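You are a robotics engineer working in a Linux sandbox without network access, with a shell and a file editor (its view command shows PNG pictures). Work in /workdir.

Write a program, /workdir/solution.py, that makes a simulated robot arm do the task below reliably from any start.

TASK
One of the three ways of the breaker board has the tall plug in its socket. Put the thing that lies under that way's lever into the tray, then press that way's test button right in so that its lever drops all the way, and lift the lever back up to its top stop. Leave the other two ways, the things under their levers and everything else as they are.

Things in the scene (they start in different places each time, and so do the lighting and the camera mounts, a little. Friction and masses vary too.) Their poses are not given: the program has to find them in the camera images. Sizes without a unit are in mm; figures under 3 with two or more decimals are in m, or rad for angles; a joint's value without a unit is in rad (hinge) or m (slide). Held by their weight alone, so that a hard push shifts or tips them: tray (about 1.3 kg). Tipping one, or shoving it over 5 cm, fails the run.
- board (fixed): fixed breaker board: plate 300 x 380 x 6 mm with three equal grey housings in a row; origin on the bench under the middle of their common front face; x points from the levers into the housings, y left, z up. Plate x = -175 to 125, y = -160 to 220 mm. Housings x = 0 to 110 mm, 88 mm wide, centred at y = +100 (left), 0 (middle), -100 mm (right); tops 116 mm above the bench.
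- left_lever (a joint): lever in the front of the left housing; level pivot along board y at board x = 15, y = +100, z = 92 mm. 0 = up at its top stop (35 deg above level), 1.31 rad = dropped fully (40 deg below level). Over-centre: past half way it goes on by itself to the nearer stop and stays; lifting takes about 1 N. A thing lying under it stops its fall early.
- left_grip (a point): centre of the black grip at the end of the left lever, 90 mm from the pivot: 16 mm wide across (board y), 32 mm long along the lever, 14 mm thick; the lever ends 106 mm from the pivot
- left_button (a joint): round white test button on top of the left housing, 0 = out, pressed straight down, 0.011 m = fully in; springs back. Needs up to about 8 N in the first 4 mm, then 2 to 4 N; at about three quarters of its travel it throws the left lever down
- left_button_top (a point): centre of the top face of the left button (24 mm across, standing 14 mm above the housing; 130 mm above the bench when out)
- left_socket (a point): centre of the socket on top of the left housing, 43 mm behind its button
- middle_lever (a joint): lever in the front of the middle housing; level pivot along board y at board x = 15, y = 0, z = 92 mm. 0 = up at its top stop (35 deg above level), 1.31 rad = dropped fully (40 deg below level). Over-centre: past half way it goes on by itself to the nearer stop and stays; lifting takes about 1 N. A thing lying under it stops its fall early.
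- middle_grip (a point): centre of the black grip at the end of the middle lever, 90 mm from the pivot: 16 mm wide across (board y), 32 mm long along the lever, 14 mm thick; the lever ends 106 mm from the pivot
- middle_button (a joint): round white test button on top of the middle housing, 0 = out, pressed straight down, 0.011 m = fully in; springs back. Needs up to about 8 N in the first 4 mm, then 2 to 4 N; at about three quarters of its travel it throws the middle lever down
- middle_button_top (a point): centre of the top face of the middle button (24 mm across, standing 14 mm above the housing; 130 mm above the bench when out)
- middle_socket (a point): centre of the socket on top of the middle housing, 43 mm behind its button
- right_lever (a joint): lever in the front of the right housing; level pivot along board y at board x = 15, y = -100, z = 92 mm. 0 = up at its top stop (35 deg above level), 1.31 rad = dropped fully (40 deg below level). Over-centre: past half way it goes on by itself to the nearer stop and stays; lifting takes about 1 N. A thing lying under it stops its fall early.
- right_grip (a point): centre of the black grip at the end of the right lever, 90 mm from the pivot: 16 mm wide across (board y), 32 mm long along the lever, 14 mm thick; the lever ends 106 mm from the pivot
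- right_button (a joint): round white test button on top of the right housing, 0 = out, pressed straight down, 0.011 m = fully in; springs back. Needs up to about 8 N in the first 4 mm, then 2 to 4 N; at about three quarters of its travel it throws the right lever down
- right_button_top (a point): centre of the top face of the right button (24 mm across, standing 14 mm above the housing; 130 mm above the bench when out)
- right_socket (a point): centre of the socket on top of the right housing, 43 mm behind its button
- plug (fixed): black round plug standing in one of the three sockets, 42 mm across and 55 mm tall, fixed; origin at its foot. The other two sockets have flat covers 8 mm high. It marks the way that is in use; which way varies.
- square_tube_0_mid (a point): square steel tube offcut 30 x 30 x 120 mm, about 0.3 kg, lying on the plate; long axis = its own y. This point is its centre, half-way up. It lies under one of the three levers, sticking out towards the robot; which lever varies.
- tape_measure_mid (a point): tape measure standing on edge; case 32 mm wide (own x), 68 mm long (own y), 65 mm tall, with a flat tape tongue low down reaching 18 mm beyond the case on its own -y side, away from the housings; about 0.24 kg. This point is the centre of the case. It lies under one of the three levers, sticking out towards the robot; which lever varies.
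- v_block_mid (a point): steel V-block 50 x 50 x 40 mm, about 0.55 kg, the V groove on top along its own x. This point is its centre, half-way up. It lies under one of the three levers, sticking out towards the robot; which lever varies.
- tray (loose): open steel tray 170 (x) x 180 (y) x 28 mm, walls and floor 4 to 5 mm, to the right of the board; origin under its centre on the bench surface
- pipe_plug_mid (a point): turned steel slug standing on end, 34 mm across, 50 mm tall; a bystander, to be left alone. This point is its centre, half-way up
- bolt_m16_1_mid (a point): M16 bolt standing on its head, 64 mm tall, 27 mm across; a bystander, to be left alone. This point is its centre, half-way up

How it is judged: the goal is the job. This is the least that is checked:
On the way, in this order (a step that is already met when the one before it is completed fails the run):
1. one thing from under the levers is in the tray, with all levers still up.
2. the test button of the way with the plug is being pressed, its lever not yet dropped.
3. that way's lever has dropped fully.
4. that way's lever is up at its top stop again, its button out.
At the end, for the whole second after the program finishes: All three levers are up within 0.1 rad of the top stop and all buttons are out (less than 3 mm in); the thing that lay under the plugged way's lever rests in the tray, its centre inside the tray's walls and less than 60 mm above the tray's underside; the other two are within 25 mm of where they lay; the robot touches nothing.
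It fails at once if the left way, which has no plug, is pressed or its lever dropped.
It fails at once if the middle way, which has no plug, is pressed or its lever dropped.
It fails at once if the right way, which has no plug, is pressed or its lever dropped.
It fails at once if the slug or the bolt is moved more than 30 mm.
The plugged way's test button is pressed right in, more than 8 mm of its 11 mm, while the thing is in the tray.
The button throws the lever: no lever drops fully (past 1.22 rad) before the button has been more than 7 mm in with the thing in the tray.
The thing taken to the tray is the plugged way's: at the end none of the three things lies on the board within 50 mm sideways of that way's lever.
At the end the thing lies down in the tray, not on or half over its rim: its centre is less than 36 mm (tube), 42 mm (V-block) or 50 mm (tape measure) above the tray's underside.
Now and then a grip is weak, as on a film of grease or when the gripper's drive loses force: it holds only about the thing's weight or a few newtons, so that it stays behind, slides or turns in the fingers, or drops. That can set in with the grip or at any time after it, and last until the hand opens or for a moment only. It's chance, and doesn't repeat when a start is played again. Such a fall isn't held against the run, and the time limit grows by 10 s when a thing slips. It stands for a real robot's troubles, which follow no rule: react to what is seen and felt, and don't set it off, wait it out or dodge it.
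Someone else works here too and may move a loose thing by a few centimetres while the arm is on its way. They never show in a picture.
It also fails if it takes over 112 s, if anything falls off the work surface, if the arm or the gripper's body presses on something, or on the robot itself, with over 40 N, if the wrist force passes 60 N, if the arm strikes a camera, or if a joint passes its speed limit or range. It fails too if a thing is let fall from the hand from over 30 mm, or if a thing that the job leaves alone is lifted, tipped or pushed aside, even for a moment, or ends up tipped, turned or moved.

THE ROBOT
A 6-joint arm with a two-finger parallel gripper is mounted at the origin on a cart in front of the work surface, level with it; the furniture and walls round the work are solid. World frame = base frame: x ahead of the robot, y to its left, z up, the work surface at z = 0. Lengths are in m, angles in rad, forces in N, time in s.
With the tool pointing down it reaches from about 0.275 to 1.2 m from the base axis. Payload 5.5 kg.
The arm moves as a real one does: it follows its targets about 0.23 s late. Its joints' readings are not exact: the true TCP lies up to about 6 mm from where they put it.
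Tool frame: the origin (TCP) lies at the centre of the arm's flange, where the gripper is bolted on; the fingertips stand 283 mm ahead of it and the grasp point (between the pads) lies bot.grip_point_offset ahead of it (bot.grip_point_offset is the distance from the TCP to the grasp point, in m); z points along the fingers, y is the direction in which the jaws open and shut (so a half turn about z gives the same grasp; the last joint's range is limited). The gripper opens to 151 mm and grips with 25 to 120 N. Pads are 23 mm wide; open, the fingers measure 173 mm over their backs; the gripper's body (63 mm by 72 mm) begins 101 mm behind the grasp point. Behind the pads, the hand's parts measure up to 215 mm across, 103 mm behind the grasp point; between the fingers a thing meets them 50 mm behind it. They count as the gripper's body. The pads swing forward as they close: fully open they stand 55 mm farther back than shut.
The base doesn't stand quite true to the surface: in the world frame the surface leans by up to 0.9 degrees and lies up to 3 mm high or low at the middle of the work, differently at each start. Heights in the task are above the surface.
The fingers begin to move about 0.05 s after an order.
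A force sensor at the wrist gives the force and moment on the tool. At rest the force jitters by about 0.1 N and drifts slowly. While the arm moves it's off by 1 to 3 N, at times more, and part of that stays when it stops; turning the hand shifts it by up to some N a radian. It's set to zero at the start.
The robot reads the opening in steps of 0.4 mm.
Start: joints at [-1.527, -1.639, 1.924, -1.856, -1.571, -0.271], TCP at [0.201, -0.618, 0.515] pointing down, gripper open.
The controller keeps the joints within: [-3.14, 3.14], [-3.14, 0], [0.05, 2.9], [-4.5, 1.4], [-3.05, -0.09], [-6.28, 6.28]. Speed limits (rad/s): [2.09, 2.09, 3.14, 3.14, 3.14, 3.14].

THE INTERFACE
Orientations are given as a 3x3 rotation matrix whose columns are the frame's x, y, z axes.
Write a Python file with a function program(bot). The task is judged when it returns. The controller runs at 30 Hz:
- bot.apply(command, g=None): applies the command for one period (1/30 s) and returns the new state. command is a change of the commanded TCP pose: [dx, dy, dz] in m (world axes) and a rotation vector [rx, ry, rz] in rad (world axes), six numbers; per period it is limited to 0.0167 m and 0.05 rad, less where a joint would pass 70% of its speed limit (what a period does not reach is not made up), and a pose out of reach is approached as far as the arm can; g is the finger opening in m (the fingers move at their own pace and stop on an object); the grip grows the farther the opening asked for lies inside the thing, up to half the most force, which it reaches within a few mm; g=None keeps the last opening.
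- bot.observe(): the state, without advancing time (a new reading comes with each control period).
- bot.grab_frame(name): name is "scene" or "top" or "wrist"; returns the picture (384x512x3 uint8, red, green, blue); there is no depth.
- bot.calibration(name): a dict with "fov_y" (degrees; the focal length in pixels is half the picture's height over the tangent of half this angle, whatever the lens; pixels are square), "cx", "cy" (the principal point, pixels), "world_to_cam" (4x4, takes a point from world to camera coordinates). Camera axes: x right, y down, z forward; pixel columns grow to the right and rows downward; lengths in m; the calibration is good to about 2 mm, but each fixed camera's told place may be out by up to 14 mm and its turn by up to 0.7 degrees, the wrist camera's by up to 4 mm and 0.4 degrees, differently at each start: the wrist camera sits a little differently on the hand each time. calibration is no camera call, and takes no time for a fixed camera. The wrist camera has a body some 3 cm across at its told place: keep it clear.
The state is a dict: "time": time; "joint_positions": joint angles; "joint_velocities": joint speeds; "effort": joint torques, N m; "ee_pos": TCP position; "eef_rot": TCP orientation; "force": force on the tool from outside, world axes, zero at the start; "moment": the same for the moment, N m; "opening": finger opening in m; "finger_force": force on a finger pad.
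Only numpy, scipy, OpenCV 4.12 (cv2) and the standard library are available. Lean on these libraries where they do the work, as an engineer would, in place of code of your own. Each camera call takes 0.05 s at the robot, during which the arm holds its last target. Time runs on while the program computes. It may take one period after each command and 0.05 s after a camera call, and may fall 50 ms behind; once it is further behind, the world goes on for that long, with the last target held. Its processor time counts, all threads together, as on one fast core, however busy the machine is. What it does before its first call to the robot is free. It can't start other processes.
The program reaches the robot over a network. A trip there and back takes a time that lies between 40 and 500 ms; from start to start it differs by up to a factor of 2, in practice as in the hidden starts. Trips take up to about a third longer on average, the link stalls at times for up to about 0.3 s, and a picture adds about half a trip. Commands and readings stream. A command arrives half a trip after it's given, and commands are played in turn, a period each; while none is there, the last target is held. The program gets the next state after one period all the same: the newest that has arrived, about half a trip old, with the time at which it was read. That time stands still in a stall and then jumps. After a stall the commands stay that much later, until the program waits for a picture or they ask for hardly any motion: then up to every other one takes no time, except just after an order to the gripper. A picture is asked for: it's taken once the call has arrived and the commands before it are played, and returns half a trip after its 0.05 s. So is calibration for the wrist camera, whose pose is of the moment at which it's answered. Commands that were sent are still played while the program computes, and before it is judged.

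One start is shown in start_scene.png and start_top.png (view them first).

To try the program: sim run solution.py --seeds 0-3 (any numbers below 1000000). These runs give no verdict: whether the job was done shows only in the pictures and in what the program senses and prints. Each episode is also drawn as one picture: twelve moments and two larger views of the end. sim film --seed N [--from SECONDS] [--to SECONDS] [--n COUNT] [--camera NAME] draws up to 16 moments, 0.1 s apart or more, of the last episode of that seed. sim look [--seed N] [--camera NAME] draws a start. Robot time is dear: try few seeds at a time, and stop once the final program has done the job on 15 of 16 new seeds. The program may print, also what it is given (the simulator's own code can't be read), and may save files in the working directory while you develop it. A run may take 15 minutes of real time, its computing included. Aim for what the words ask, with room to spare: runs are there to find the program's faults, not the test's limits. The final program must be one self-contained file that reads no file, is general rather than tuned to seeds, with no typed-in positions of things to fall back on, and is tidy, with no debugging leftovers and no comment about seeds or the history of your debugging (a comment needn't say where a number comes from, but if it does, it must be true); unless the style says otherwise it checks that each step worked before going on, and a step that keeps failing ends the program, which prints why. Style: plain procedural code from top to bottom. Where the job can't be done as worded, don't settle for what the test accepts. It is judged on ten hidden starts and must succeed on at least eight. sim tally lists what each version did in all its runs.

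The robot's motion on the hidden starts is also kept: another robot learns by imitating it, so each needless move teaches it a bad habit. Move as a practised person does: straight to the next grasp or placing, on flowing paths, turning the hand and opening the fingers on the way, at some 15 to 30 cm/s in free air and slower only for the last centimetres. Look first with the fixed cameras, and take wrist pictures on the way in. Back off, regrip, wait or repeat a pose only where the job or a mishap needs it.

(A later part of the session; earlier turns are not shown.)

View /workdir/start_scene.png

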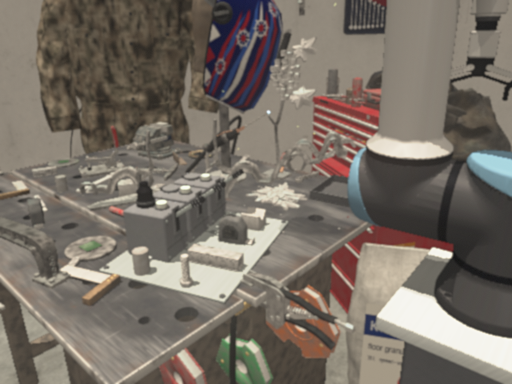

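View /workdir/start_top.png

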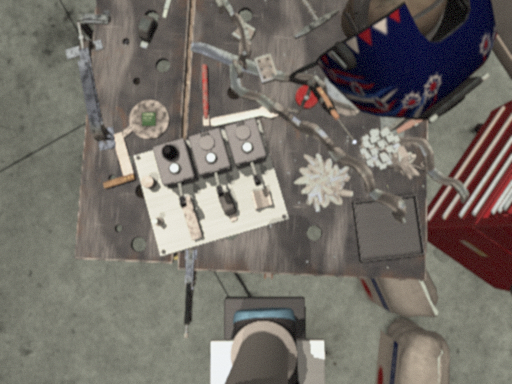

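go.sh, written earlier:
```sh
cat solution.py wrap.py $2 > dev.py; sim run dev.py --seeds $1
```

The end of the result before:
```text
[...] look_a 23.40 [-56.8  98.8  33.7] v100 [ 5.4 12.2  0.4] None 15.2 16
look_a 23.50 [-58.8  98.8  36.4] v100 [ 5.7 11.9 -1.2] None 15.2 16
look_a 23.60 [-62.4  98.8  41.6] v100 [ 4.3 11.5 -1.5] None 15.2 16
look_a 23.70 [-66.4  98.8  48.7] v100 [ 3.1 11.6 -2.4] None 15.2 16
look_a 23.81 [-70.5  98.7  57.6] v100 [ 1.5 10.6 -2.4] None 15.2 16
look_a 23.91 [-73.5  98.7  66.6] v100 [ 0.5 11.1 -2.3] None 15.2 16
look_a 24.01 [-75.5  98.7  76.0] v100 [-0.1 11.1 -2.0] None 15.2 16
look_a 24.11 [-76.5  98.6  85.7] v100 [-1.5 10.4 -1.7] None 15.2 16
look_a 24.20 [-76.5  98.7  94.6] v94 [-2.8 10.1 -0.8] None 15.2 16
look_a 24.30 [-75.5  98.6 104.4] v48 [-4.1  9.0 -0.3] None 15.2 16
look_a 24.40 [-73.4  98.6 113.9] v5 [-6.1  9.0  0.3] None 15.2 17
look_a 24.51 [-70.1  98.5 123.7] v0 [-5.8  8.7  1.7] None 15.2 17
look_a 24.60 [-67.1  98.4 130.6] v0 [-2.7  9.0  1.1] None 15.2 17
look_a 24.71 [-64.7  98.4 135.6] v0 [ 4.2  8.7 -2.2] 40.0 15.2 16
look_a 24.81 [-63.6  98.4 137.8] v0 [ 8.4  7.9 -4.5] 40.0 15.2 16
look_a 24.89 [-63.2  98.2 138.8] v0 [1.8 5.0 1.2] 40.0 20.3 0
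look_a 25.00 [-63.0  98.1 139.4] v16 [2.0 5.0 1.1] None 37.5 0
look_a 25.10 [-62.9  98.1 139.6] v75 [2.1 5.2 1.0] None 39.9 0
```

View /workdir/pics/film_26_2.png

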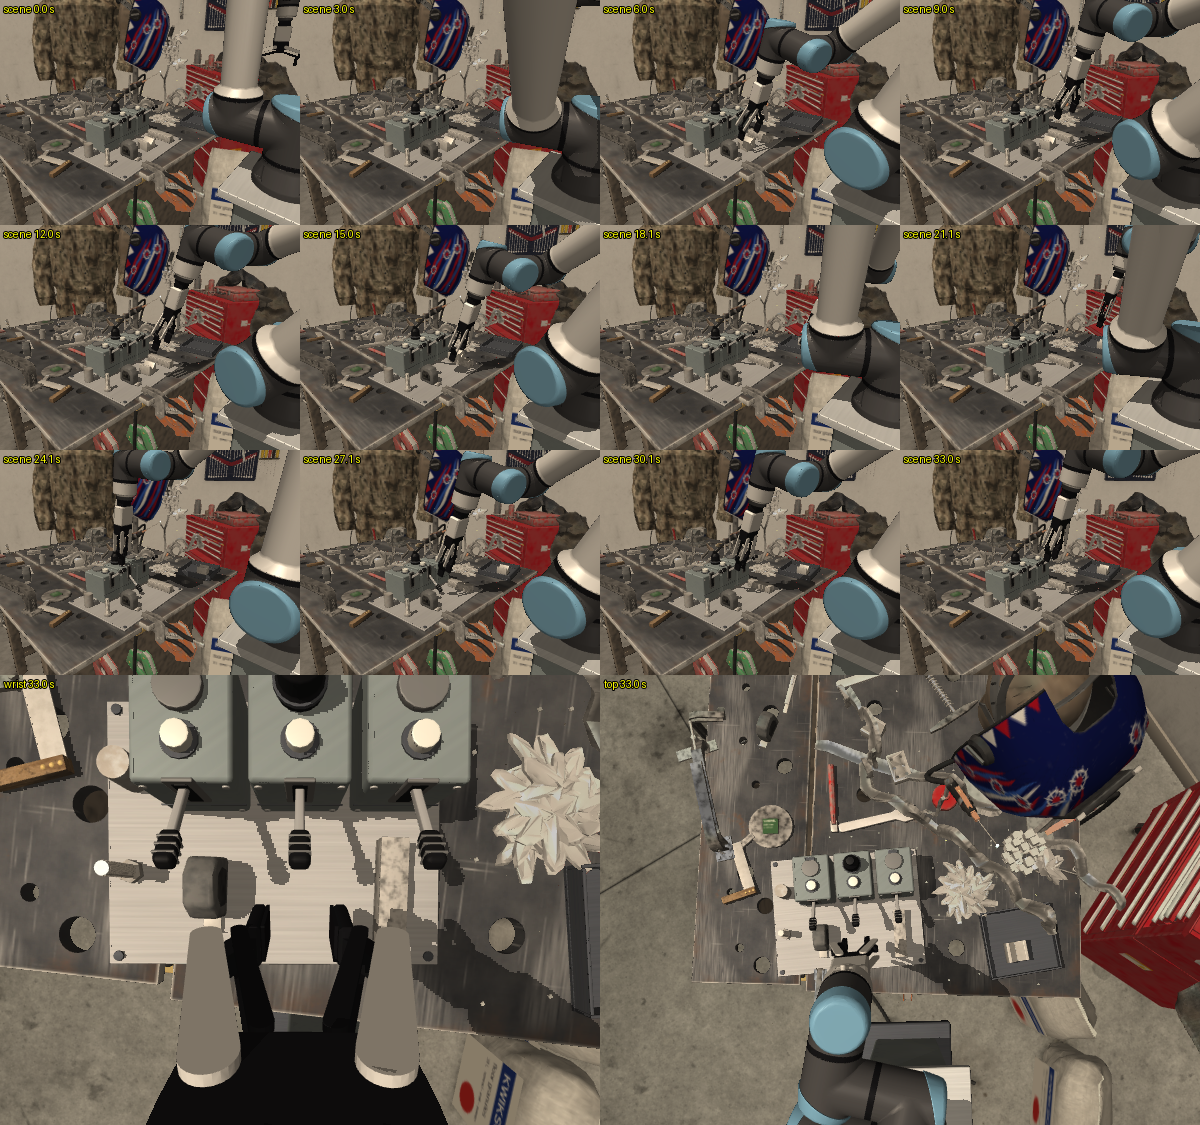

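```bash
cd /workdir; python3 lg.py 2 15.0 18.7 3; python3 - <<'E'
import pickle,numpy as np
d=pickle.load(open('d/r002.pkl','rb'));print(np.linalg.inv(d['job']['board'])@d['job']['tray'][:,3],[ (p['tag'],p['s']['time']) for p in d['pics']])
d=pickle.load(open('d/e005.pkl','rb'))
for tp,R,s in d['log']:
    if 2.0<s['time']<2.3: print(s['time'],s['ee_pos']+.2652*s['eef_rot'][:,2])
E
```

```text
place 15.08 [-130.5  -42.1   83.4] v270 [-1.2  2.9 -5.4] None 48.3 64
place 15.18 [-135.7  -63.0   84.4] v270 [-1.1  3.2 -6.0] None 48.3 64
place 15.28 [-141.1  -87.7   84.9] v270 [-1.3  2.4 -5.9] None 48.3 64
place 15.38 [-146.2 -113.3   85.0] v270 [-0.9  2.9 -5.5] None 48.3 64
place 15.47 [-151.4 -139.3   85.0] v270 [-1.2  1.4 -5.4] None 48.3 64
place 15.58 [-157.0 -167.7   85.0] v270 [-0.6  2.1 -5.9] None 48.3 64
place 15.68 [-161.7 -191.8   84.9] v270 [ 0.1  2.6 -6.1] None 48.3 64
place 15.78 [-167.3 -220.3   84.5] v270 [-0.5  2.4 -5.2] None 48.3 64
place 15.88 [-172.1 -244.4   84.1] v268 [-0.7  2.1 -5.7] None 48.3 64
place 15.98 [-177.7 -273.0   83.7] v231 [-0.2  1.4 -6.2] None 48.3 64
place 16.07 [-182.6 -297.2   83.2] v137 [-0.5  2.2 -6.1] None 48.3 64
place 16.18 [-188.2 -325.6   82.6] v41 [-1.0  1.6 -6.3] None 48.3 64
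place 16.28 [-193.2 -349.7   82.1] v2 [-0.3  0.6 -5.9] None 48.3 64
place 16.38 [-197.3 -368.7   81.6] v0 [-0.9 -0.4 -5.5] None 48.3 64
place 16.48 [-200.0 -380.7   81.1] v0 [-0.8  0.0 -5.9] None 48.3 64
place 16.57 [-201.4 -386.5   80.8] v0 [-0.7  0.9 -6.0] None 48.3 64
place 17.14 [-202.8 -392.0   80.4] v4 [-0.3  1.9 -6.1] None 48.3 64
place 17.23 [-202.8 -392.0   80.5] v37 [-0.5  1.8 -6.2] None 48.3 64
place 17.33 [-202.8 -392.0   80.4] v93 [-0.7  1.9 -6.3] None 48.3 64
place 17.44 [-202.4 -392.1   80.3] v116 [-1.1  1.7 -6.3] None 48.3 64
place 17.54 [-200.5 -392.2   79.3] v101 [-1.2  2.0 -5.6] None 48.3 64
place 17.64 [-195.8 -392.6   76.8] v89 [-1.4  1.7 -5.3] 49.3 48.3 64
place 17.74 [-189.2 -393.0   72.1] v70 [-0.5  1.2 -5.8] 49.3 48.3 64
place 17.84 [-183.2 -393.3   65.4] v49 [ 0.2  2.0 -5.3] 49.3 49.5 16
place 17.94 [-179.3 -393.4   57.6] v34 [-0.1  1.5 -6.0] 49.3 49.5 16
place 18.03 [-177.4 -393.3   50.7] v20 [-0.5  1.3 -5.8] 49.3 49.5 16
place 18.13 [-176.4 -393.3   44.3] v6 [-0.2  2.1 -6.3] 49.3 49.5 16
place 18.23 [-176.0 -393.2   39.3] v0 [-0.1  1.7 -6.2] 49.3 49.5 16
place 18.33 [-175.8 -393.2   35.8] v0 [-0.4  1.9 -6.4] None 49.5 16
place 18.43 [-175.7 -393.2   33.6] v0 [-0.5  1.9 -5.9] 76.0 49.5 16
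place 18.54 [-175.7 -393.2   32.5] v0 [-0.6  1.8 -6.1] 76.0 49.5 16
place 18.63 [-175.5 -393.6   32.4] v0 [-0.4  1.8  0.6] 76.0 58.3 0
[-0.15149079 -0.40362587  0.          1.        ] [('survey', 0.3083), ('inspect_board', 4.725), ('find_again', 9.2), ('find_again', 9.45), ('find_again', 11.8), ('place', 17.0083), ('lies_in_tray', 20.225), ('look_at_lever', 26.175), ('look_at_lever', 31.6167)]
2.0167 [ 0.28822559 -0.45701251  0.25068806]
2.0583 [ 0.29273369 -0.44858887  0.25068201]
2.1 [ 0.29717135 -0.44033559  0.25063745]
2.1333 [ 0.30060687 -0.43388546  0.25059535]
2.1583 [ 0.30317155 -0.42915824  0.25058766]
2.1917 [ 0.30646687 -0.42302775  0.25059268]
2.225 [ 0.30966622 -0.41703372  0.25052598]
2.2583 [ 0.31273354 -0.41130305  0.2505014 ]
2.2917 [ 0.3156814  -0.40580071  0.25046746]
```

```bash
cd /workdir; python3 - <<'E'
s=open('solution.py').read()
def rep(a,b):
    global s
    assert s.count(a)==1,a
    s=s.replace(a,b)
rep('''    pos, rot, _ = plan_grasp(job)
    width = job["rest"]["size"][1]
    legs = [(pos - 0.06 * rot[:, 2], rot, NEAR), (pos - 0.02 * rot[:, 2], rot, NEAR), (pos, rot, SLOW)]
    if not glide(arm, legs, width + 0.034, pushed(arm, 12)):
        return False
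    settle(arm, 0.007)
    wait(arm, lambda state: state["finger_force"] > 45 or state["opening"] < width - 0.01, 1.5, width - 0.012)
    return arm["state"]["finger_force"] > 45 and abs(arm["state"]["opening"] - width) < 0.008
''','''    pos, rot, _ = plan_grasp(job)
    width, room = job["rest"]["size"][1], 0.017
    for T, size in job["others"]:
        corners = within(frame(*pos, yaw_of(rot)), at(T, box_corners(size)))
        if corners[:, 0].min() < 0.03 and corners[:, 0].max() > -0.04:
            room = np.clip(abs(corners[:, 1]).min() - width / 2 - 0.022, 0.006, room)
    legs = [(pos - 0.06 * rot[:, 2], rot, NEAR), (pos - 0.02 * rot[:, 2], rot, NEAR), (pos, rot, SLOW)]
    if not glide(arm, legs, width + 2 * room, pushed(arm, 12)):
        return False
    close_on(arm, width, 0.012)
    wait(arm, lambda state: state["finger_force"] > 45 or state["opening"] < width - 0.01, 1.0)
    return arm["state"]["finger_force"] > 45 and abs(arm["state"]["opening"] - width) < 0.008
''')
rep('''def clear_of_base(''','''def close_on(arm, width, squeeze):
    """Close the fingers as the arm comes to rest, slowly for the last millimetres."""
    wait(arm, lambda state: np.linalg.norm(measured(arm) - arm["pos"]) < 0.006, 1.0, width + 0.012)
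    for opening in np.r_[np.linspace(width + 0.012, width - 0.001, 8), width - squeeze]:
        step(arm, arm["pos"], arm["rot"], opening)


def clear_of_base(''')
rep('''            settle(arm, 0.007)
            if wait(arm, lambda state: state["finger_force"] > 5, 1.0, GRIP_WIDTH - 0.0012):
''','''            close_on(arm, GRIP_WIDTH, 0.0012)
            if wait(arm, lambda state: state["finger_force"] > 5, 1.0):
''')
rep("[-min(0.025, 0.066 - size[0] / 2), 0.015,","[-np.clip(0.048 - size[0] / 2, 0.005, 0.02), 0.015,")
rep("cruise = max(tops + [0.035]) + 0.025 + held_at","cruise = max(tops + [0.035, size[2] - 0.01]) + 0.025 + held_at")
rep("legs = [(at(board, (x, y, z + 0.04)), arm[\"rot\"], NEAR)]","legs = [(at(board, (x, y, z + max(0.04, size[2] - 0.015))), arm[\"rot\"], NEAR)]")
rep("grip_point_offset + 0.001","grip_point_offset + 0.002")
rep("quick_to = expected - 0.005","quick_to = expected - 0.006")
open('solution.py','w').write(s)
E
cat > fault.py <<'E'
_delay=random.SystemRandom().randint(22,75)
def FAULT(s,g):
    if s.tag=='place' and not s.dropped:
        s.n+=1
        if s.n==_delay: print('   INJECT',_delay); return s.g+0.016
        if s.n==_delay+6: s.dropped=True; return s.g
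    return g
E
sh go.sh 3-6 fault.py; python3 show.py 3 4 5 6
```

View /workdir/z0.png

```text
seed 3: ran (43.64 s, 2.58 s of it while the program computed)
  peaks (forces smoothed over 0.04 s; joint_speed as a share of its limit): {'wrist_N': 34.86, 'joint_speed': 0.39}; upsets: ['tray was moved 25 mm at 2.5 s']
  printed:
    survey 0.1-0.9  dF 0 
    inspect_board 0.9-4.9 None dF 3 ('tape measure', 'right', [-85.0, -100.0, 39.0], [-84.0, -99.0, 39.0])
    pick 4.9-7.0 True dF 5 
       INJECT 37
    place 7.0-8.8 False dF 9 
    The tape measure is not safely in the tray: looking for it.
       search 2 0.32 [-37.8   7.5   0. ] -139
       search 2 0.48 [-26.8  -1.7  -0. ] 42
       search 2 0.31 [-35.  10.  -0.] -137
       search 1 0.40 [-10.8 -16.2  -0. ] -21
       search 1 0.45 [ 1.7  3.2 -0. ] 46
       search 1 0.42 [  9.7 -24.2   0. ] -21
    find_again 8.8-13.7 True dF 2 
    pick 13.7-17.3 False dF 35 
    The tape measure is not safely in the tray: looking for it.
       search 2 0.26 [-132.7   12.4   -0. ] 48
       search 2 0.47 [-5.  0. -0.] 29
       search 2 0.34 [-14.4  12.6  -0. ] -151
       search 1 0.32 [-10.1  11.    0. ] -149
       search 1 0.47 [ 2.4  2.6 -0. ] 32
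       search 1 0.36 [-6.4 12.6  0. ] 32
    find_again 17.3-23.0 True dF 34 
    pick 23.0-25.1 True dF 37 
       search 1 0.31 [ 2.2 -0.8  0. ] -1
       search 1 0.50 [-40.   8.  -0.] -18
    place 25.1-29.5 True dF 29 
       search 1 0.43 [-2.3 -1.5 -0. ] -2
    lies_in_tray 29.5-31.0 True dF 1 
    press_button 31.0-35.0 True dF 15 touch 148.6 end 137.9 hump 13.2
    look_at_lever 35.0-36.8 (np.float64(-0.6108652381980153), np.float64(-0.001)) dF 15 
    look_at_lever 40.8-42.2 (np.float64(0.6108652381980153), np.float64(-0.0005)) dF 2 
    Done: the tape measure is in the tray and the right way is tripped and reset.
    rec 6
seed 4: ran (7.04 s, 0.62 s of it while the program computed)
  peaks (forces smoothed over 0.04 s; joint_speed as a share of its limit): {'wrist_N': 1.77, 'joint_speed': 0.47}
  printed:
    survey 0.1-0.9  dF 0 
    Stopped: the wrist camera does not show the board.
    rec 3
seed 5: ran (36.88 s, 1.33 s of it while the program computed)
  peaks (forces smoothed over 0.04 s; joint_speed as a share of its limit): {'wrist_N': 22.48, 'joint_speed': 0.44}
  printed:
    survey 0.1-1.0  dF 0 
    inspect_board 1.0-5.5 None dF 4 ('tube', 'middle', [-99.0, 4.0, 21.0], [-100.0, 5.0, 21.0])
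    pick 5.5-7.8 True dF 13 
       INJECT 41
    place 7.8-9.7 False dF 11 
    The tube is not safely in the tray: looking for it.
       search 2 0.40 [-19.3  57.2   0. ] 19
       search 1 0.56 [-4.8 -1.2 -0. ] 17
    find_again 9.7-14.0 True dF 2 
    pick 14.0-16.4 True dF 16 
       search 1 0.43 [ 0.8 -0.   0. ] 0
       search 1 0.36 [-14.  -8.   0.] 0
    place 16.4-21.1 True dF 10 
       search 1 0.57 [-0.8  0.7  0. ] 0
    lies_in_tray 21.1-22.8 True dF 2 
    press_button 22.8-27.4 True dF 15 touch 151.6 end 141.2 hump 13.8
    look_at_lever 27.4-29.4 (np.float64(-0.6108652381980153), np.float64(-0.0005)) dF 13 
    look_at_lever 33.8-35.4 (np.float64(0.6108652381980153), np.float64(0.0)) dF 2 
    Done: the tube is in the tray and the middle way is tripped and reset.
    rec 4
seed 6: ran (34.99 s, 2.39 s of it while the program computed)
  peaks (forces smoothed over 0.04 s; joint_speed as a share of its limit): {'wrist_N': 18.7, 'joint_speed': 0.44}
  printed:
    survey 0.1-0.9  dF 0 
    inspect_board 0.9-5.2 None dF 5 ('V-block', 'middle', [-100.0, -3.0, 26.0], [-100.0, -4.0, 26.0])
    pick 5.2-7.3 True dF 20 
       INJECT 55
    place 7.3-9.7 False dF 16 
    The V-block is not safely in the tray: looking for it.
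       search 2 0.36 [30.  26.2  0. ] 0
       search 2 0.41 [36.3 26.2  0. ] 0
       search 2 0.27 [36.3 28.8  0. ] -84
       search 2 0.28 [-128.5 -121.4   -0. ] -101
       search 1 0.61 [-3.8  1.5 -0. ] 0
       search 1 0.63 [-3.   1.5  0. ] 0
       search 1 0.44 [-3.   5.3 -0. ] -90
       search 1 0.42 [-7.5  1.5 -0. ] 0
    find_again 9.7-14.4 True dF 2 
    pick 14.4-16.5 True dF 20 
       search 1 0.44 [ 0.7 -0.   0. ] 1
       search 1 0.39 [-8.  0.  0.] 1
    place 16.5-20.0 True dF 14 
       search 1 0.73 [-1.5  0.7 -0. ] 0
    lies_in_tray 20.0-21.7 True dF 1 
    press_button 21.7-26.1 True dF 17 touch 150.3 end 139.1 hump 15.6
    look_at_lever 26.2-28.0 (np.float64(-0.6108652381980153), np.float64(0.0)) dF 16 
    look_at_lever 32.2-33.6 (np.float64(0.6108652381980153), np.float64(0.0)) dF 2 
    Done: the V-block is in the tray and the middle way is tripped and reset.
    rec 5
seed 3 drawn, picture: /workdir/pics/film_30_3.png
seed 4 drawn, picture: /workdir/pics/film_30_4.png
seed 5 drawn, picture: /workdir/pics/film_30_5.png
seed 6 drawn, picture: /workdir/pics/film_30_6.png
4 run
```

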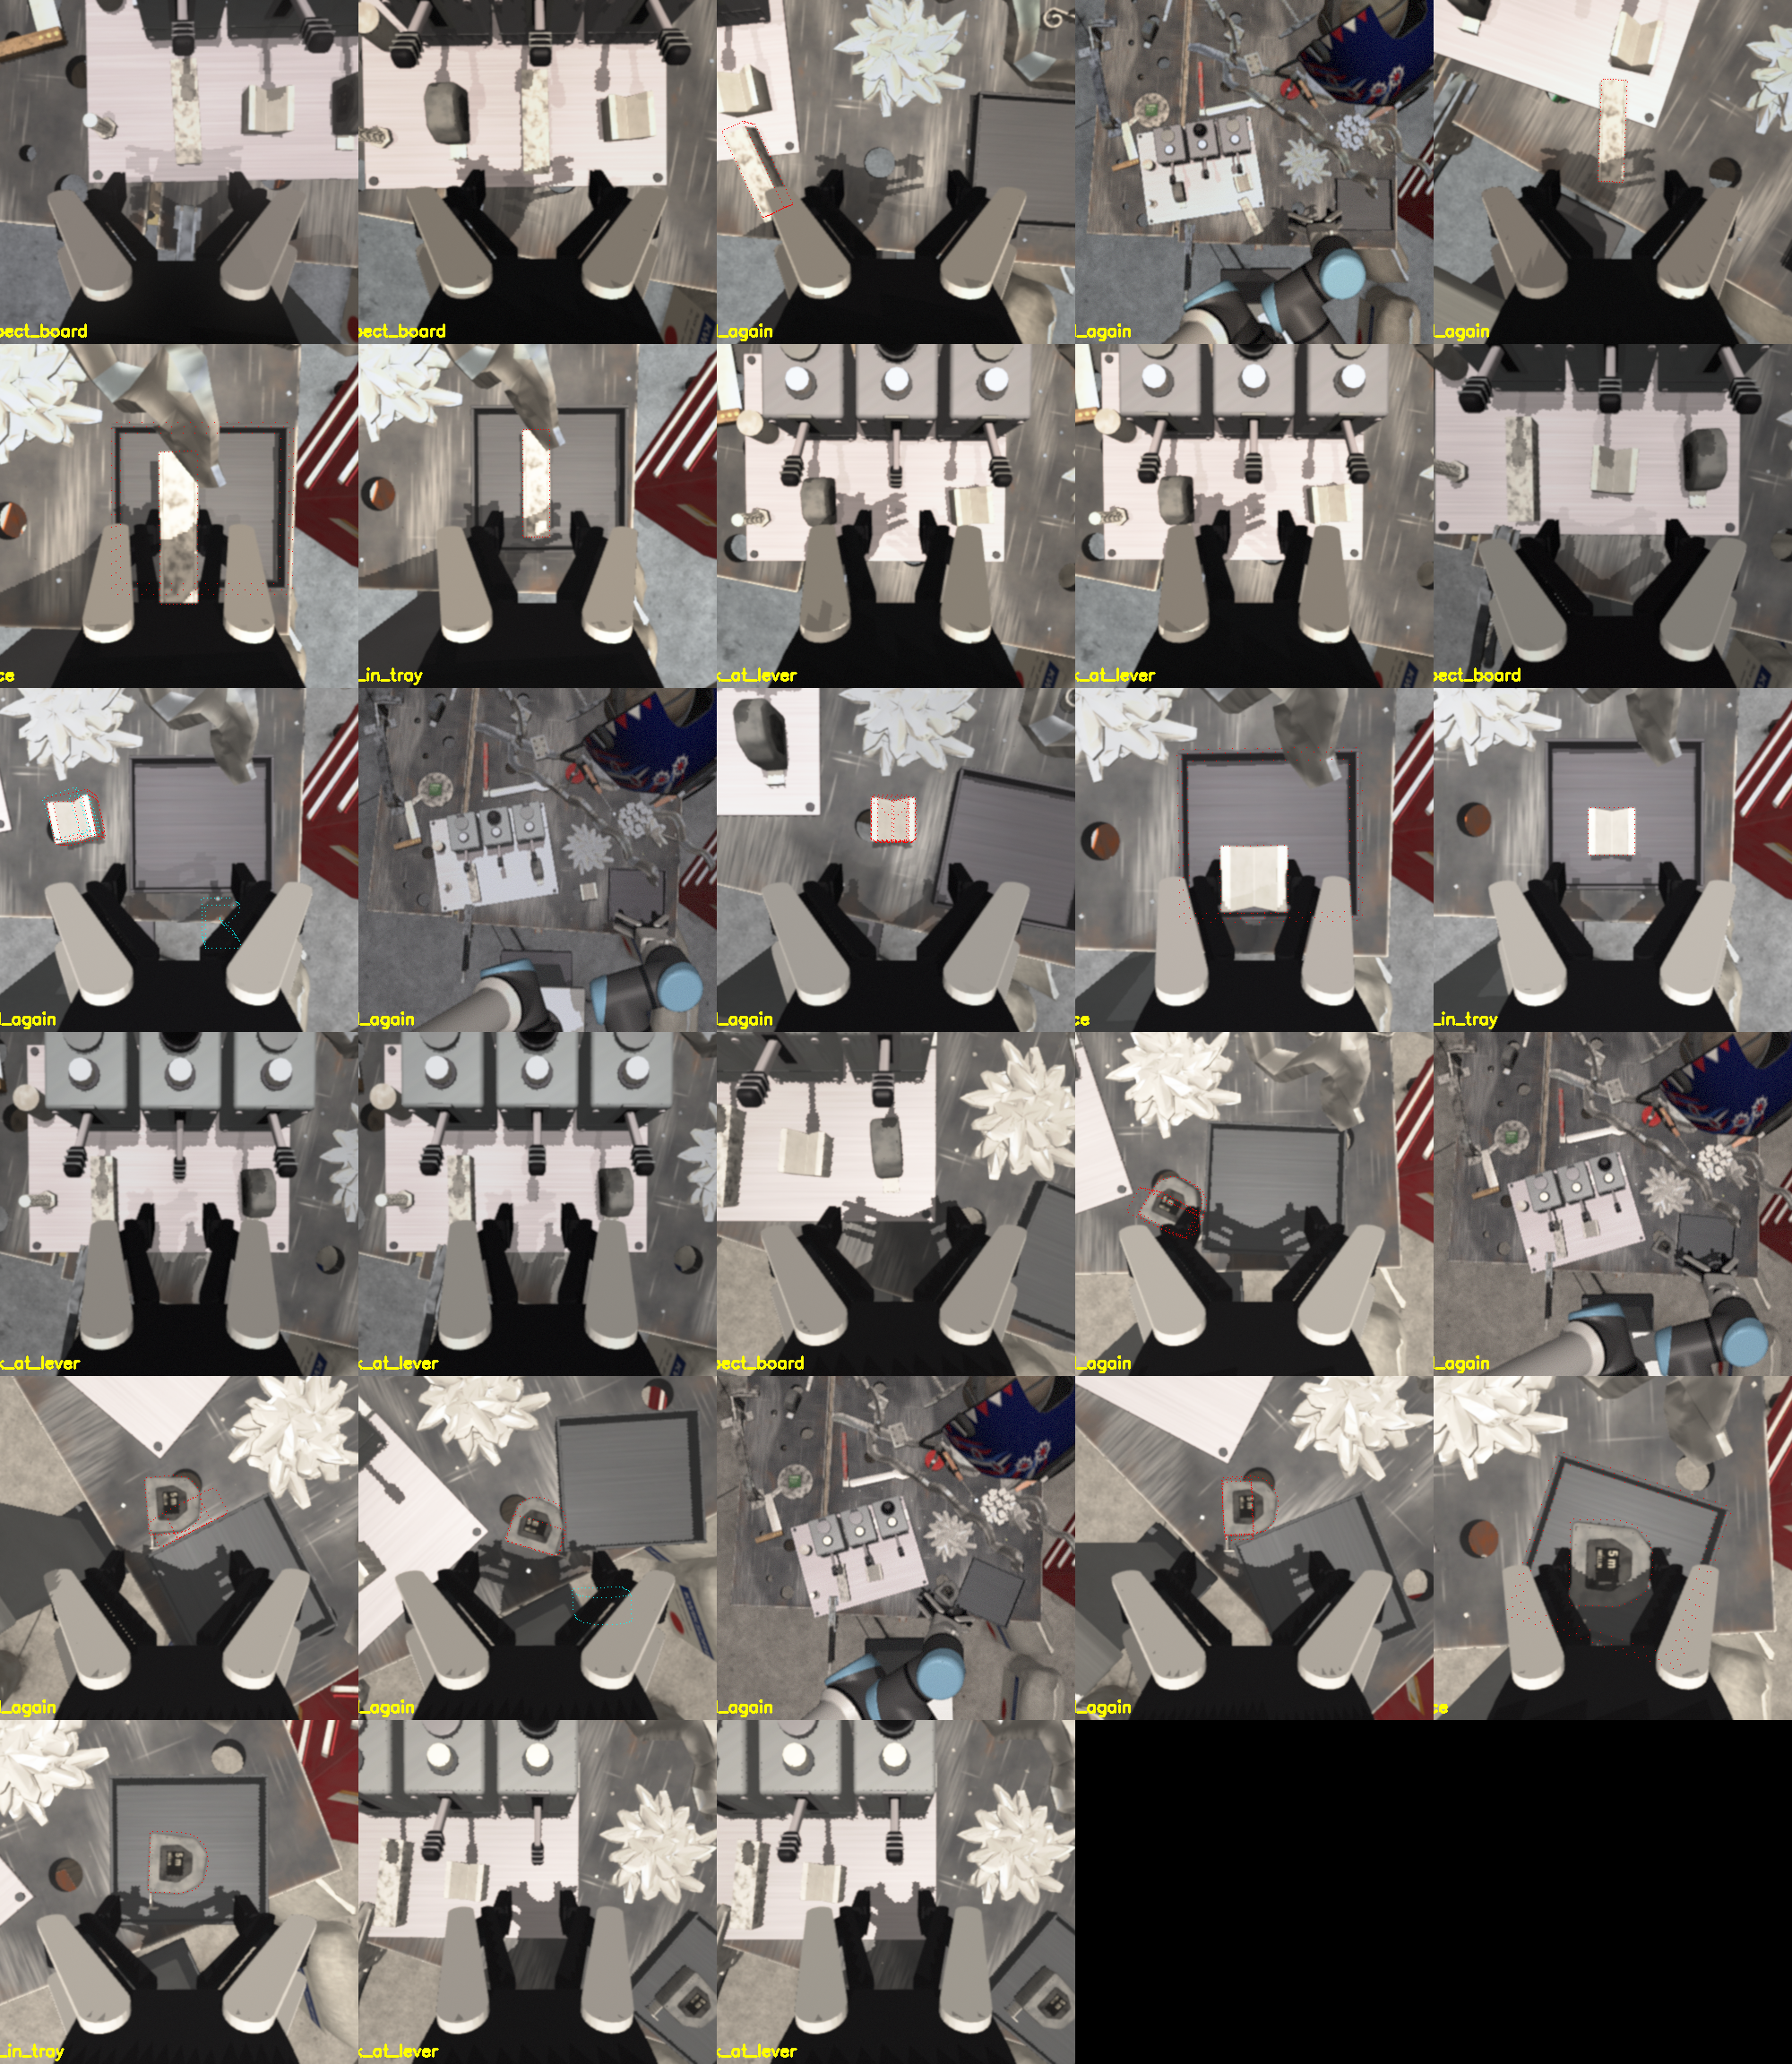

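```bash
cd /workdir; cat > t4.py <<'E'
from solution import *
import pickle,types,sys,glob
np.set_printoptions(suppress=True,linewidth=170,precision=2)
def draw(im,view,model,T,col,f=3):
    p,_=visible(view,model,T)
    for u in project(view,p): cv2.circle(im,tuple(int(x) for x in (u+.5)*f),1,col,-1)
L=[]
for k in sys.argv[1:]:
    d=pickle.load(open('d/r%03d.pkl'%int(k),'rb'));p=d['pics'][1]
    lens=d.get('lens') or pickle.load(open('d/r000.pkl','rb'))['lens'];r0=pickle.load(open('d/s000.pkl','rb'));nom=r0['wrist_c']['world_to_cam']@flange_pose(r0['s'])
    bot=types.SimpleNamespace(calibration=lambda n:d['top_c'],grab_frame=lambda n:d['pics'][0]['im'] if n=='top' else p['im'],observe=lambda:{**p['s'],'time':p['s']['time']+1},grip_point_offset=.2652,apply=lambda *a:p['s'])
    j=survey(bot);arm=dict(bot=bot,state=p['s'],rot=p['s']['eef_rot'],lens=lens,flange_to_cam=nom);arm['pos']=measured(arm);v=look(arm,True)
    s,B0=search([v],BOARD,j['board'],.04,.04,.004,.02);B=refine(v,BOARD,B0,(.01,.01,.004,.008,.008,.03))
    print(k,s,score_at(v,BOARD,B),within(j['board'],B[:3,3])*1000,(np.linalg.inv(nom)@arm['flange_to_cam'])[:3,3]*1000)
    im=cv2.resize(p['im'],None,fx=3,fy=3,interpolation=cv2.INTER_CUBIC);draw(im,v,BOARD,B,(255,0,0));L.append(im[:750])
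cv2.imwrite('z0.png',np.vstack(L[:2])[...,::-1])
E
python3 t4.py 3 4 0 1 2 5 6
```

View /workdir/z0.png

```text
3 0.24055799841880798 0.2463396 [33.7  -6.26  3.66] [ 2.31 -0.36  2.92]
4 0.28947216272354126 0.37801582 [ 4.08 -1.67  1.61] [4.87 0.56 1.37]
0 0.32247811555862427 0.39171755 [-3.14 -2.14  1.78] [-0.35  0.46 -0.69]
1 0.2672838866710663 0.35498646 [  5.03 -22.43   1.77] [ 0.16 -3.29  0.15]
2 0.3760526478290558 0.40606323 [-5.96 -6.46 -1.11] [-0.95  0.38  0.37]
5 0.31100958585739136 0.3650577 [3.4  0.61 1.7 ] [ 1.75  0.7  -2.26]
6 0.3187156915664673 0.33768508 [ 1.54  7.34 -1.25] [ 1.98 -0.63 -0.94]
```

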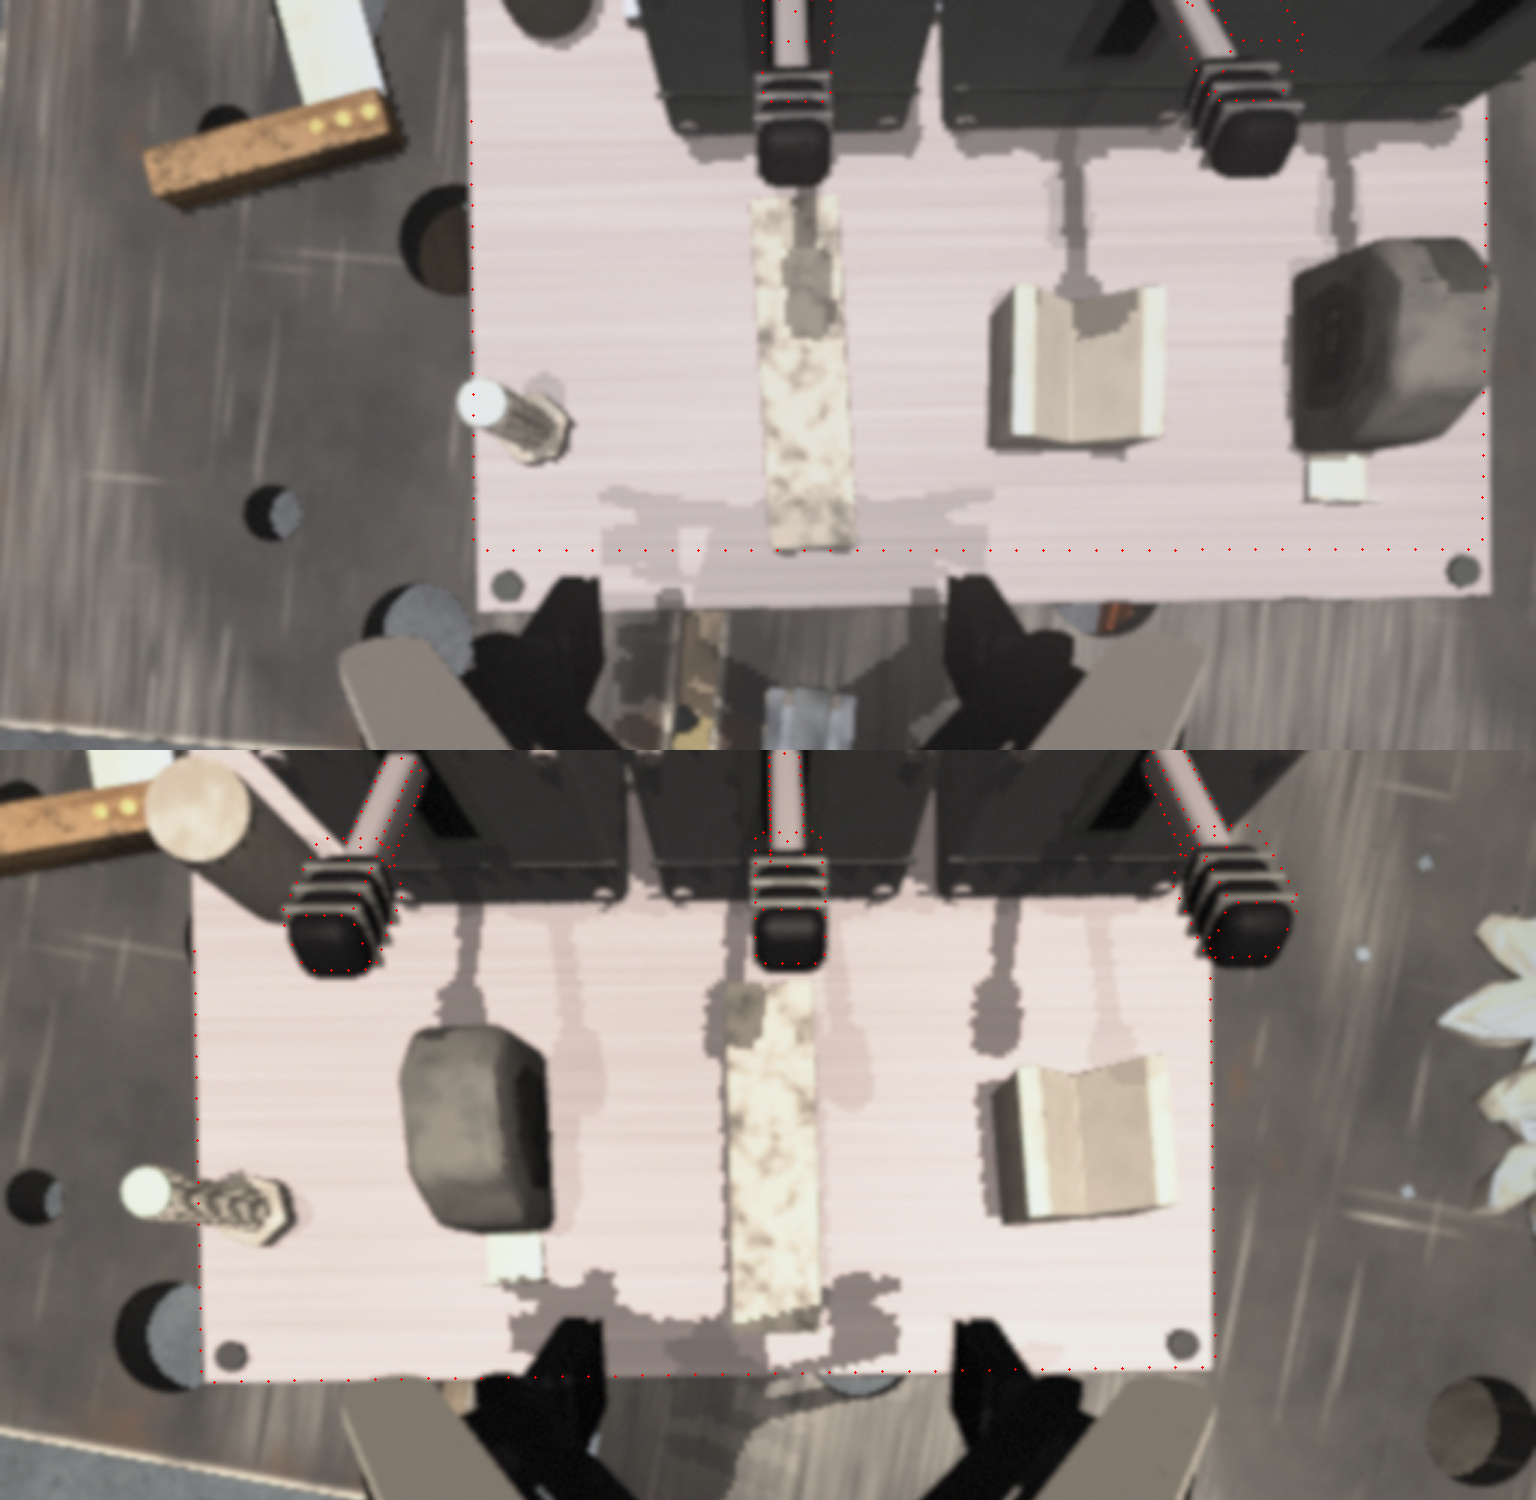

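```bash
cd /workdir; python3 - <<'E'
s=open('solution.py').read()
def rep(a,b):
    global s
    assert s.count(a)==1,a
    s=s.replace(a,b)
rep("HIDDEN_SCORE, FOUND_SCORE = 0.25, 0.3","HIDDEN_SCORE, FOUND_SCORE = 0.1, 0.27")
rep('''    points, normals = visible(view, model, T)
    return match(view["field"], project(view, points)[None], normals).mean()
''','''    """Mean score of the model's samples that are not hidden."""
    points, normals = visible(view, model, T)
    pixels = project(view, points)[None]
    shown = sample(view["field"], pixels)[..., 2] == 0
    return match(view["field"], pixels, normals)[shown].sum() / max(shown.sum(), shown.size / 3)
''')
rep('''    board = search([view], BOARD, rough, 0.04, 0.04, 0.004, 0.02)[1]
    board = refine(view, BOARD, board, (0.01, 0.01, 0.004, 0.008, 0.008, 0.03))
''','''    fits = [search([view], BOARD, rough @ frame(z=z), 0.04, 0.04, 0.004, 0.02, 2) for z in (-0.006, 0, 0.006)]
    board = refine(view, BOARD, max(fits, key=lambda fit: fit[0])[1], (0.01, 0.01, 0.005, 0.008, 0.008, 0.03))
''')
rep("(-0.16, job[\"way_y\"], 0.135)","(-0.148, job[\"way_y\"], 0.165)")
rep('''            job["others"].append((poses[i][j], THINGS[name][0]["size"]))
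''','''            job["others"].append(placed(THINGS[name][0]["model"], poses[i][j])[:, :3])
''')
rep('''    tops = [PLATE_Z + other[2] for T, other in job["others"] if within(board, T[:3, 3])[1] < y]
''','''    others = [within(board, points) for points in job["others"]]
    tops = [points[:, 2].max() for points in others if points[:, 1].mean() < y]
''')
a=s.index("def plan_grasp");b=s.index("    legs = [(pos - 0.06 * rot[:, 2]")
s=s[:a]+'''def plan_grasp(job):
    """Grasp point, hand orientation, tilt and room at each side for the thing as it lies.

    Of the grasps that suit the thing, this takes one that leaves the fingers clear of the other
    things and of the tray's walls, and then the most central and least turned.
    """
    board, size = job["board"], job["rest"]["size"]
    obstacles = np.vstack(job["others"] + [at(job["tray"], TRAY[:, :3])])
    options = []
    for quarter in range(4) if abs(size[0] - size[1]) < 0.004 else (0, 2):
        for along in np.array([0, -0.2, 0.2]) * size[0]:
            T = job["thing"] @ frame(yaw=quarter * np.pi / 2) @ frame(x=along)
            x, y, z = within(T, obstacles).T
            gap = abs(y[abs(x + 0.3 * z) < 0.024]).min(initial=1) - size[1] / 2
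            turn = abs(yaw_of(np.linalg.inv(board) @ T))
            if turn < 1.7:
                options.append((turn + 20 * abs(along) + 200 * max(0, 0.024 - gap), gap, T))
    _, gap, T = min(options, key=lambda option: option[0])

    pos = at(T, (0, 0, max(0.025 - size[2] / 2, 0.003)))
    x, y, z = within(board, pos)
    tilt = min(TILT, np.arcsin(max(0, np.linalg.norm(pos[:2]) - MIN_WRIST_RADIUS - 0.02) / WRIST_REACH))
    while (abs(y) < 0.17 and tilt < 2 * TILT
           and (LEVER_TIP_X - x) * np.cos(tilt) + (LEVER_TIP_Z - z) * np.sin(tilt) < 0.046):
        tilt += 0.01
    return pos, hand(T, tilt), tilt, np.clip(gap - 0.022, 0.005, 0.017)


def pick(arm, job):
    """Reach down and grip the thing; tells whether it is held firmly."""
    pos, rot, _, room = plan_grasp(job)
    width = job["rest"]["size"][1]
'''+s[b:]
rep('''    wait(arm, lambda state: np.linalg.norm(measured(arm) - arm["pos"]) < 0.006, 1.0, width + 0.012)
    for opening in np.r_[np.linspace(width + 0.012,''','''    wait(arm, lambda state: np.linalg.norm(measured(arm) - arm["pos"]) < 0.006, 1.0, width + 0.01)
    for opening in np.r_[np.linspace(width + 0.01,''')
rep("    pos, rot, _ = plan_grasp(job)\n    heading","    pos, rot = plan_grasp(job)[:2]\n    heading")
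rep('''    top["field"] -= before["field"]
    hide_levers(wrist, board)
''','''    top["field"] -= before["field"]
    hide_hand(top, flange_pose(arm["state"]), arm["state"]["opening"])
    hide_levers(wrist, board)
    find_tray(wrist, job)
''')
rep('''    score, tray = search([view], TRAY, job["tray"], 0.06, 0.3, 0.004, 0.04)
    if score < 0.2:
        raise RuntimeError("the wrist camera does not show the tray")
    job["tray"] = tray = refine(view, TRAY, tray, (0.005, 0.005, 0.002, 0.004, 0.004, 0.03))
''','''    if not find_tray(view, job):
        raise RuntimeError("the wrist camera does not show the tray")
    tray = job["tray"]
''')
rep('''def overhang(''','''def find_tray(view, job):
    """Update the tray's pose from a wrist view; tells whether the view shows it well enough."""
    score, tray = search([view], TRAY, job["tray"], 0.06, 0.3, 0.004, 0.04)
    if score > TRAY_SCORE:
        job["tray"] = refine(view, TRAY, tray, (0.005, 0.005, 0.002, 0.004, 0.004, 0.03))
    return score > TRAY_SCORE


def overhang(''')
rep("HIDDEN_SCORE, FOUND_SCORE = 0.1, 0.27","HIDDEN_SCORE, TRAY_SCORE, FOUND_SCORE = 0.1, 0.2, 0.27")
rep("    if score < 0.2:\n","    if score < TRAY_SCORE:\n")
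open('solution.py','w').write(s)
t=open('t4.py').read()
t=t.replace("s,B0=search([v],BOARD,j['board'],.04,.04,.004,.02);","s,B0=max([search([v],BOARD,j['board']@frame(z=z),.04,.04,.004,.02,2) for z in(-.006,0,.006)],key=lambda f:f[0]);")
open('t4.py','w').write(t)
E
python3 t4.py 3 4 0 1 2 5 6; python3 t3.py | grep -v tray | tail -50
```

```text
3 0.20396900177001953 0.44978537926307094 [14.13 -5.07  5.7 ] [ 2.31 -0.36  2.92]
4 0.22332464158535004 0.4729403327493107 [ 4.13 -1.66  1.64] [4.87 0.56 1.37]
0 0.28274625539779663 0.49961936704574095 [-5.28 -2.52  4.89] [-0.35  0.46 -0.69]
1 0.2236074060201645 0.4871033998293297 [  5.   -22.37   2.05] [ 0.16 -3.29  0.15]
2 0.32688769698143005 0.48215622043017275 [-5.96 -6.46 -1.11] [-0.95  0.38  0.37]
5 0.2466239333152771 0.45402670806308965 [3.4  0.61 1.7 ] [ 1.75  0.7  -2.26]
6 0.2401185929775238 0.43799195108534417 [ 1.91  7.25 -1.72] [ 1.98 -0.63 -0.94]
13 left [625.62 167.34] [ 470.13 -291.78] [1 0 2] 0.42
14 middle [605.56 132.74] [ 463.95 -267.97] [0 2 1] 0.42
15 middle [600.66 161.12] [ 460.81 -326.35] [2 0 1] 0.42
d/e000.pkl cal [-0.18  0.35 -1.34]
   look 0.54 [600.43 108.64   3.79] [ 0.3  -0.11  2.03] lever 35 0.0 [0.48 0.07]
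         tape 0.54 [-87.  98.] tube 0.38 [-105.    3.] V-bl 0.6 [-98. -94.]
   pre 0.48 [602.25 108.7    2.26] [0.32 0.85 2.05] lever 35 0.0 [ 0.5  -0.03]
         tape 0.43 [-90.  98.] tube 0.4 [-102.    2.] V-bl 0.52 [-99. -94.]
   g40 0.49 [602.39 108.83   2.9 ] [0.33 0.72 2.08] lever 35 0.0 [0.55 0.05]
         tape 0.49 [-89.  98.] tube 0.41 [-112.    3.] V-bl 0.56 [-101.  -94.]
d/e001.pkl cal [ 0.38 -3.36 -0.69]
   look 0.52 [595.11 162.98   1.02] [-0.18  0.22 24.98] lever 35 0.5 [ 0.37 -0.01]
         tape 0.58 [-91.  99.] V-bl 0.57 [-96.   6.] tube 0.59 [ -97. -103.]
   pre 0.42 [595.12 162.9   -0.25] [-0.2   0.5  24.51] lever 35 0.0 [ 0.42 -0.1 ]
         tape 0.53 [-91.  98.] V-bl 0.62 [-96.   5.] tube 0.45 [ -96. -104.]
   g40 0.52 [594.86 163.02   1.6 ] [-0.13 -0.05 24.92] lever 35 0.5 [ 0.35 -0.03]
         tape 0.61 [-90.  99.] V-bl 0.6 [-96.   6.] tube 0.56 [ -96. -103.]
d/e002.pkl cal [ 1.77  0.67 -3.15]
   look 0.53 [594.73 113.6    2.14] [-0.12  0.13 10.74] lever 35 0.0 [0.43 0.04]
         tube 0.53 [-98. 105.] V-bl 0.5 [-98.  -4.] tape 0.55 [ -87. -103.]
   pre 0.47 [596.09 114.26   1.21] [-0.09  1.23 10.92] lever 35 0.0 [0.44 0.03]
         tube 0.44 [-100.  105.] V-bl 0.52 [-101.   -3.] tape 0.41 [ -90. -102.]
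   g40 0.47 [594.21 113.6    1.94] [-0.15  0.71 10.69] lever 35 0.0 [0.41 0.02]
         tube 0.54 [-98. 104.] V-bl 0.47 [-98.  -4.] tape 0.49 [ -87. -103.]
d/e003.pkl cal [-1.17  1.1   0.64]
   look 0.53 [568.98 123.9   -5.15] [-1.13  0.    1.85] lever 35 0.0 [ 0.45 -0.01]
         tube 0.5 [-95. 100.] V-bl 0.54 [-96.  -1.] tape 0.55 [-89. -97.]
   pre 0.54 [568.92 125.28  -3.12] [-0.95 -1.17  2.04] lever 35 0.0 [ 0.47 -0.05]
         tube 0.5 [-93. 100.] V-bl 0.61 [-95.  -1.] tape 0.54 [-89. -96.]
   g40 0.5 [568.73 124.4   -3.37] [-1.13 -0.94  1.9 ] lever 35 0.0 [ 0.43 -0.04]
         tube 0.55 [-94. 100.] V-bl 0.57 [-96.  -1.] tape 0.56 [-89. -96.]
d/e004.pkl cal [0.09 0.32 0.16]
   look 0.49 [612.07 114.64  -0.07] [-0.8  -0.19 22.64] lever 35 0.0 [ 0.35 -0.12]
         tube 0.47 [-92.  98.] tape 0.39 [-86.  -0.] V-bl 0.54 [-100.  -95.]
   pre 0.45 [612.3  114.86   0.23] [-0.82 -0.15 22.6 ] lever 35 0.0 [ 0.39 -0.08]
         tube 0.38 [-93.  98.] tape 0.44 [-87.   1.] V-bl 0.56 [-100.  -96.]
   g40 0.46 [612.13 114.6    0.22] [-0.77 -0.08 22.56] lever 35 0.0 [ 0.39 -0.12]
         tube 0.47 [-92.  98.] tape 0.49 [-86.  -1.] V-bl 0.54 [-100.  -96.]
d/e005.pkl cal [ 2.33 -0.55 -1.65]
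   look 0.47 [564.18 103.68  -4.08] [-0.43 -0.46 15.68] lever 35 0.0 [ 0.47 -0.02]
         tube 0.52 [-95. 102.] V-bl 0.51 [-93.  -3.] tape 0.6 [-85. -99.]
   pre 0.53 [564.75 104.41  -2.31] [-0.23 -1.12 15.77] lever 35 0.0 [ 0.47 -0.02]
         tube 0.43 [-95. 101.] V-bl 0.58 [-92.  -3.] tape 0.58 [ -86. -100.]
   g40 0.54 [564.18 104.19  -1.95] [-0.2  -1.19 15.72] lever 35 0.0 [ 0.45 -0.08]
         tube 0.51 [-95. 102.] V-bl 0.57 [-92.  -3.] tape 0.56 [-85. -99.]
d/f000.pkl cal [-0.31  0.07 -0.6 ]
   look 0.46 [600.9  110.2    4.12] [0.28 0.18 2.09] lever 35 0.0 [ 0.47 -0.06]
         tape 0.49 [-86.  98.] tube 0.42 [-99.   2.] V-bl 0.58 [-97. -94.]
   dropped 0.52 [600.43 108.25   4.04] [ 0.43 -0.17  2.09] lever -40 0.0 [0.26 0.4 ]
   end 0.54 [600.06 108.27   4.27] [ 0.3  -0.11  1.92] lever 35 0.0 [0.44 0.01]
```

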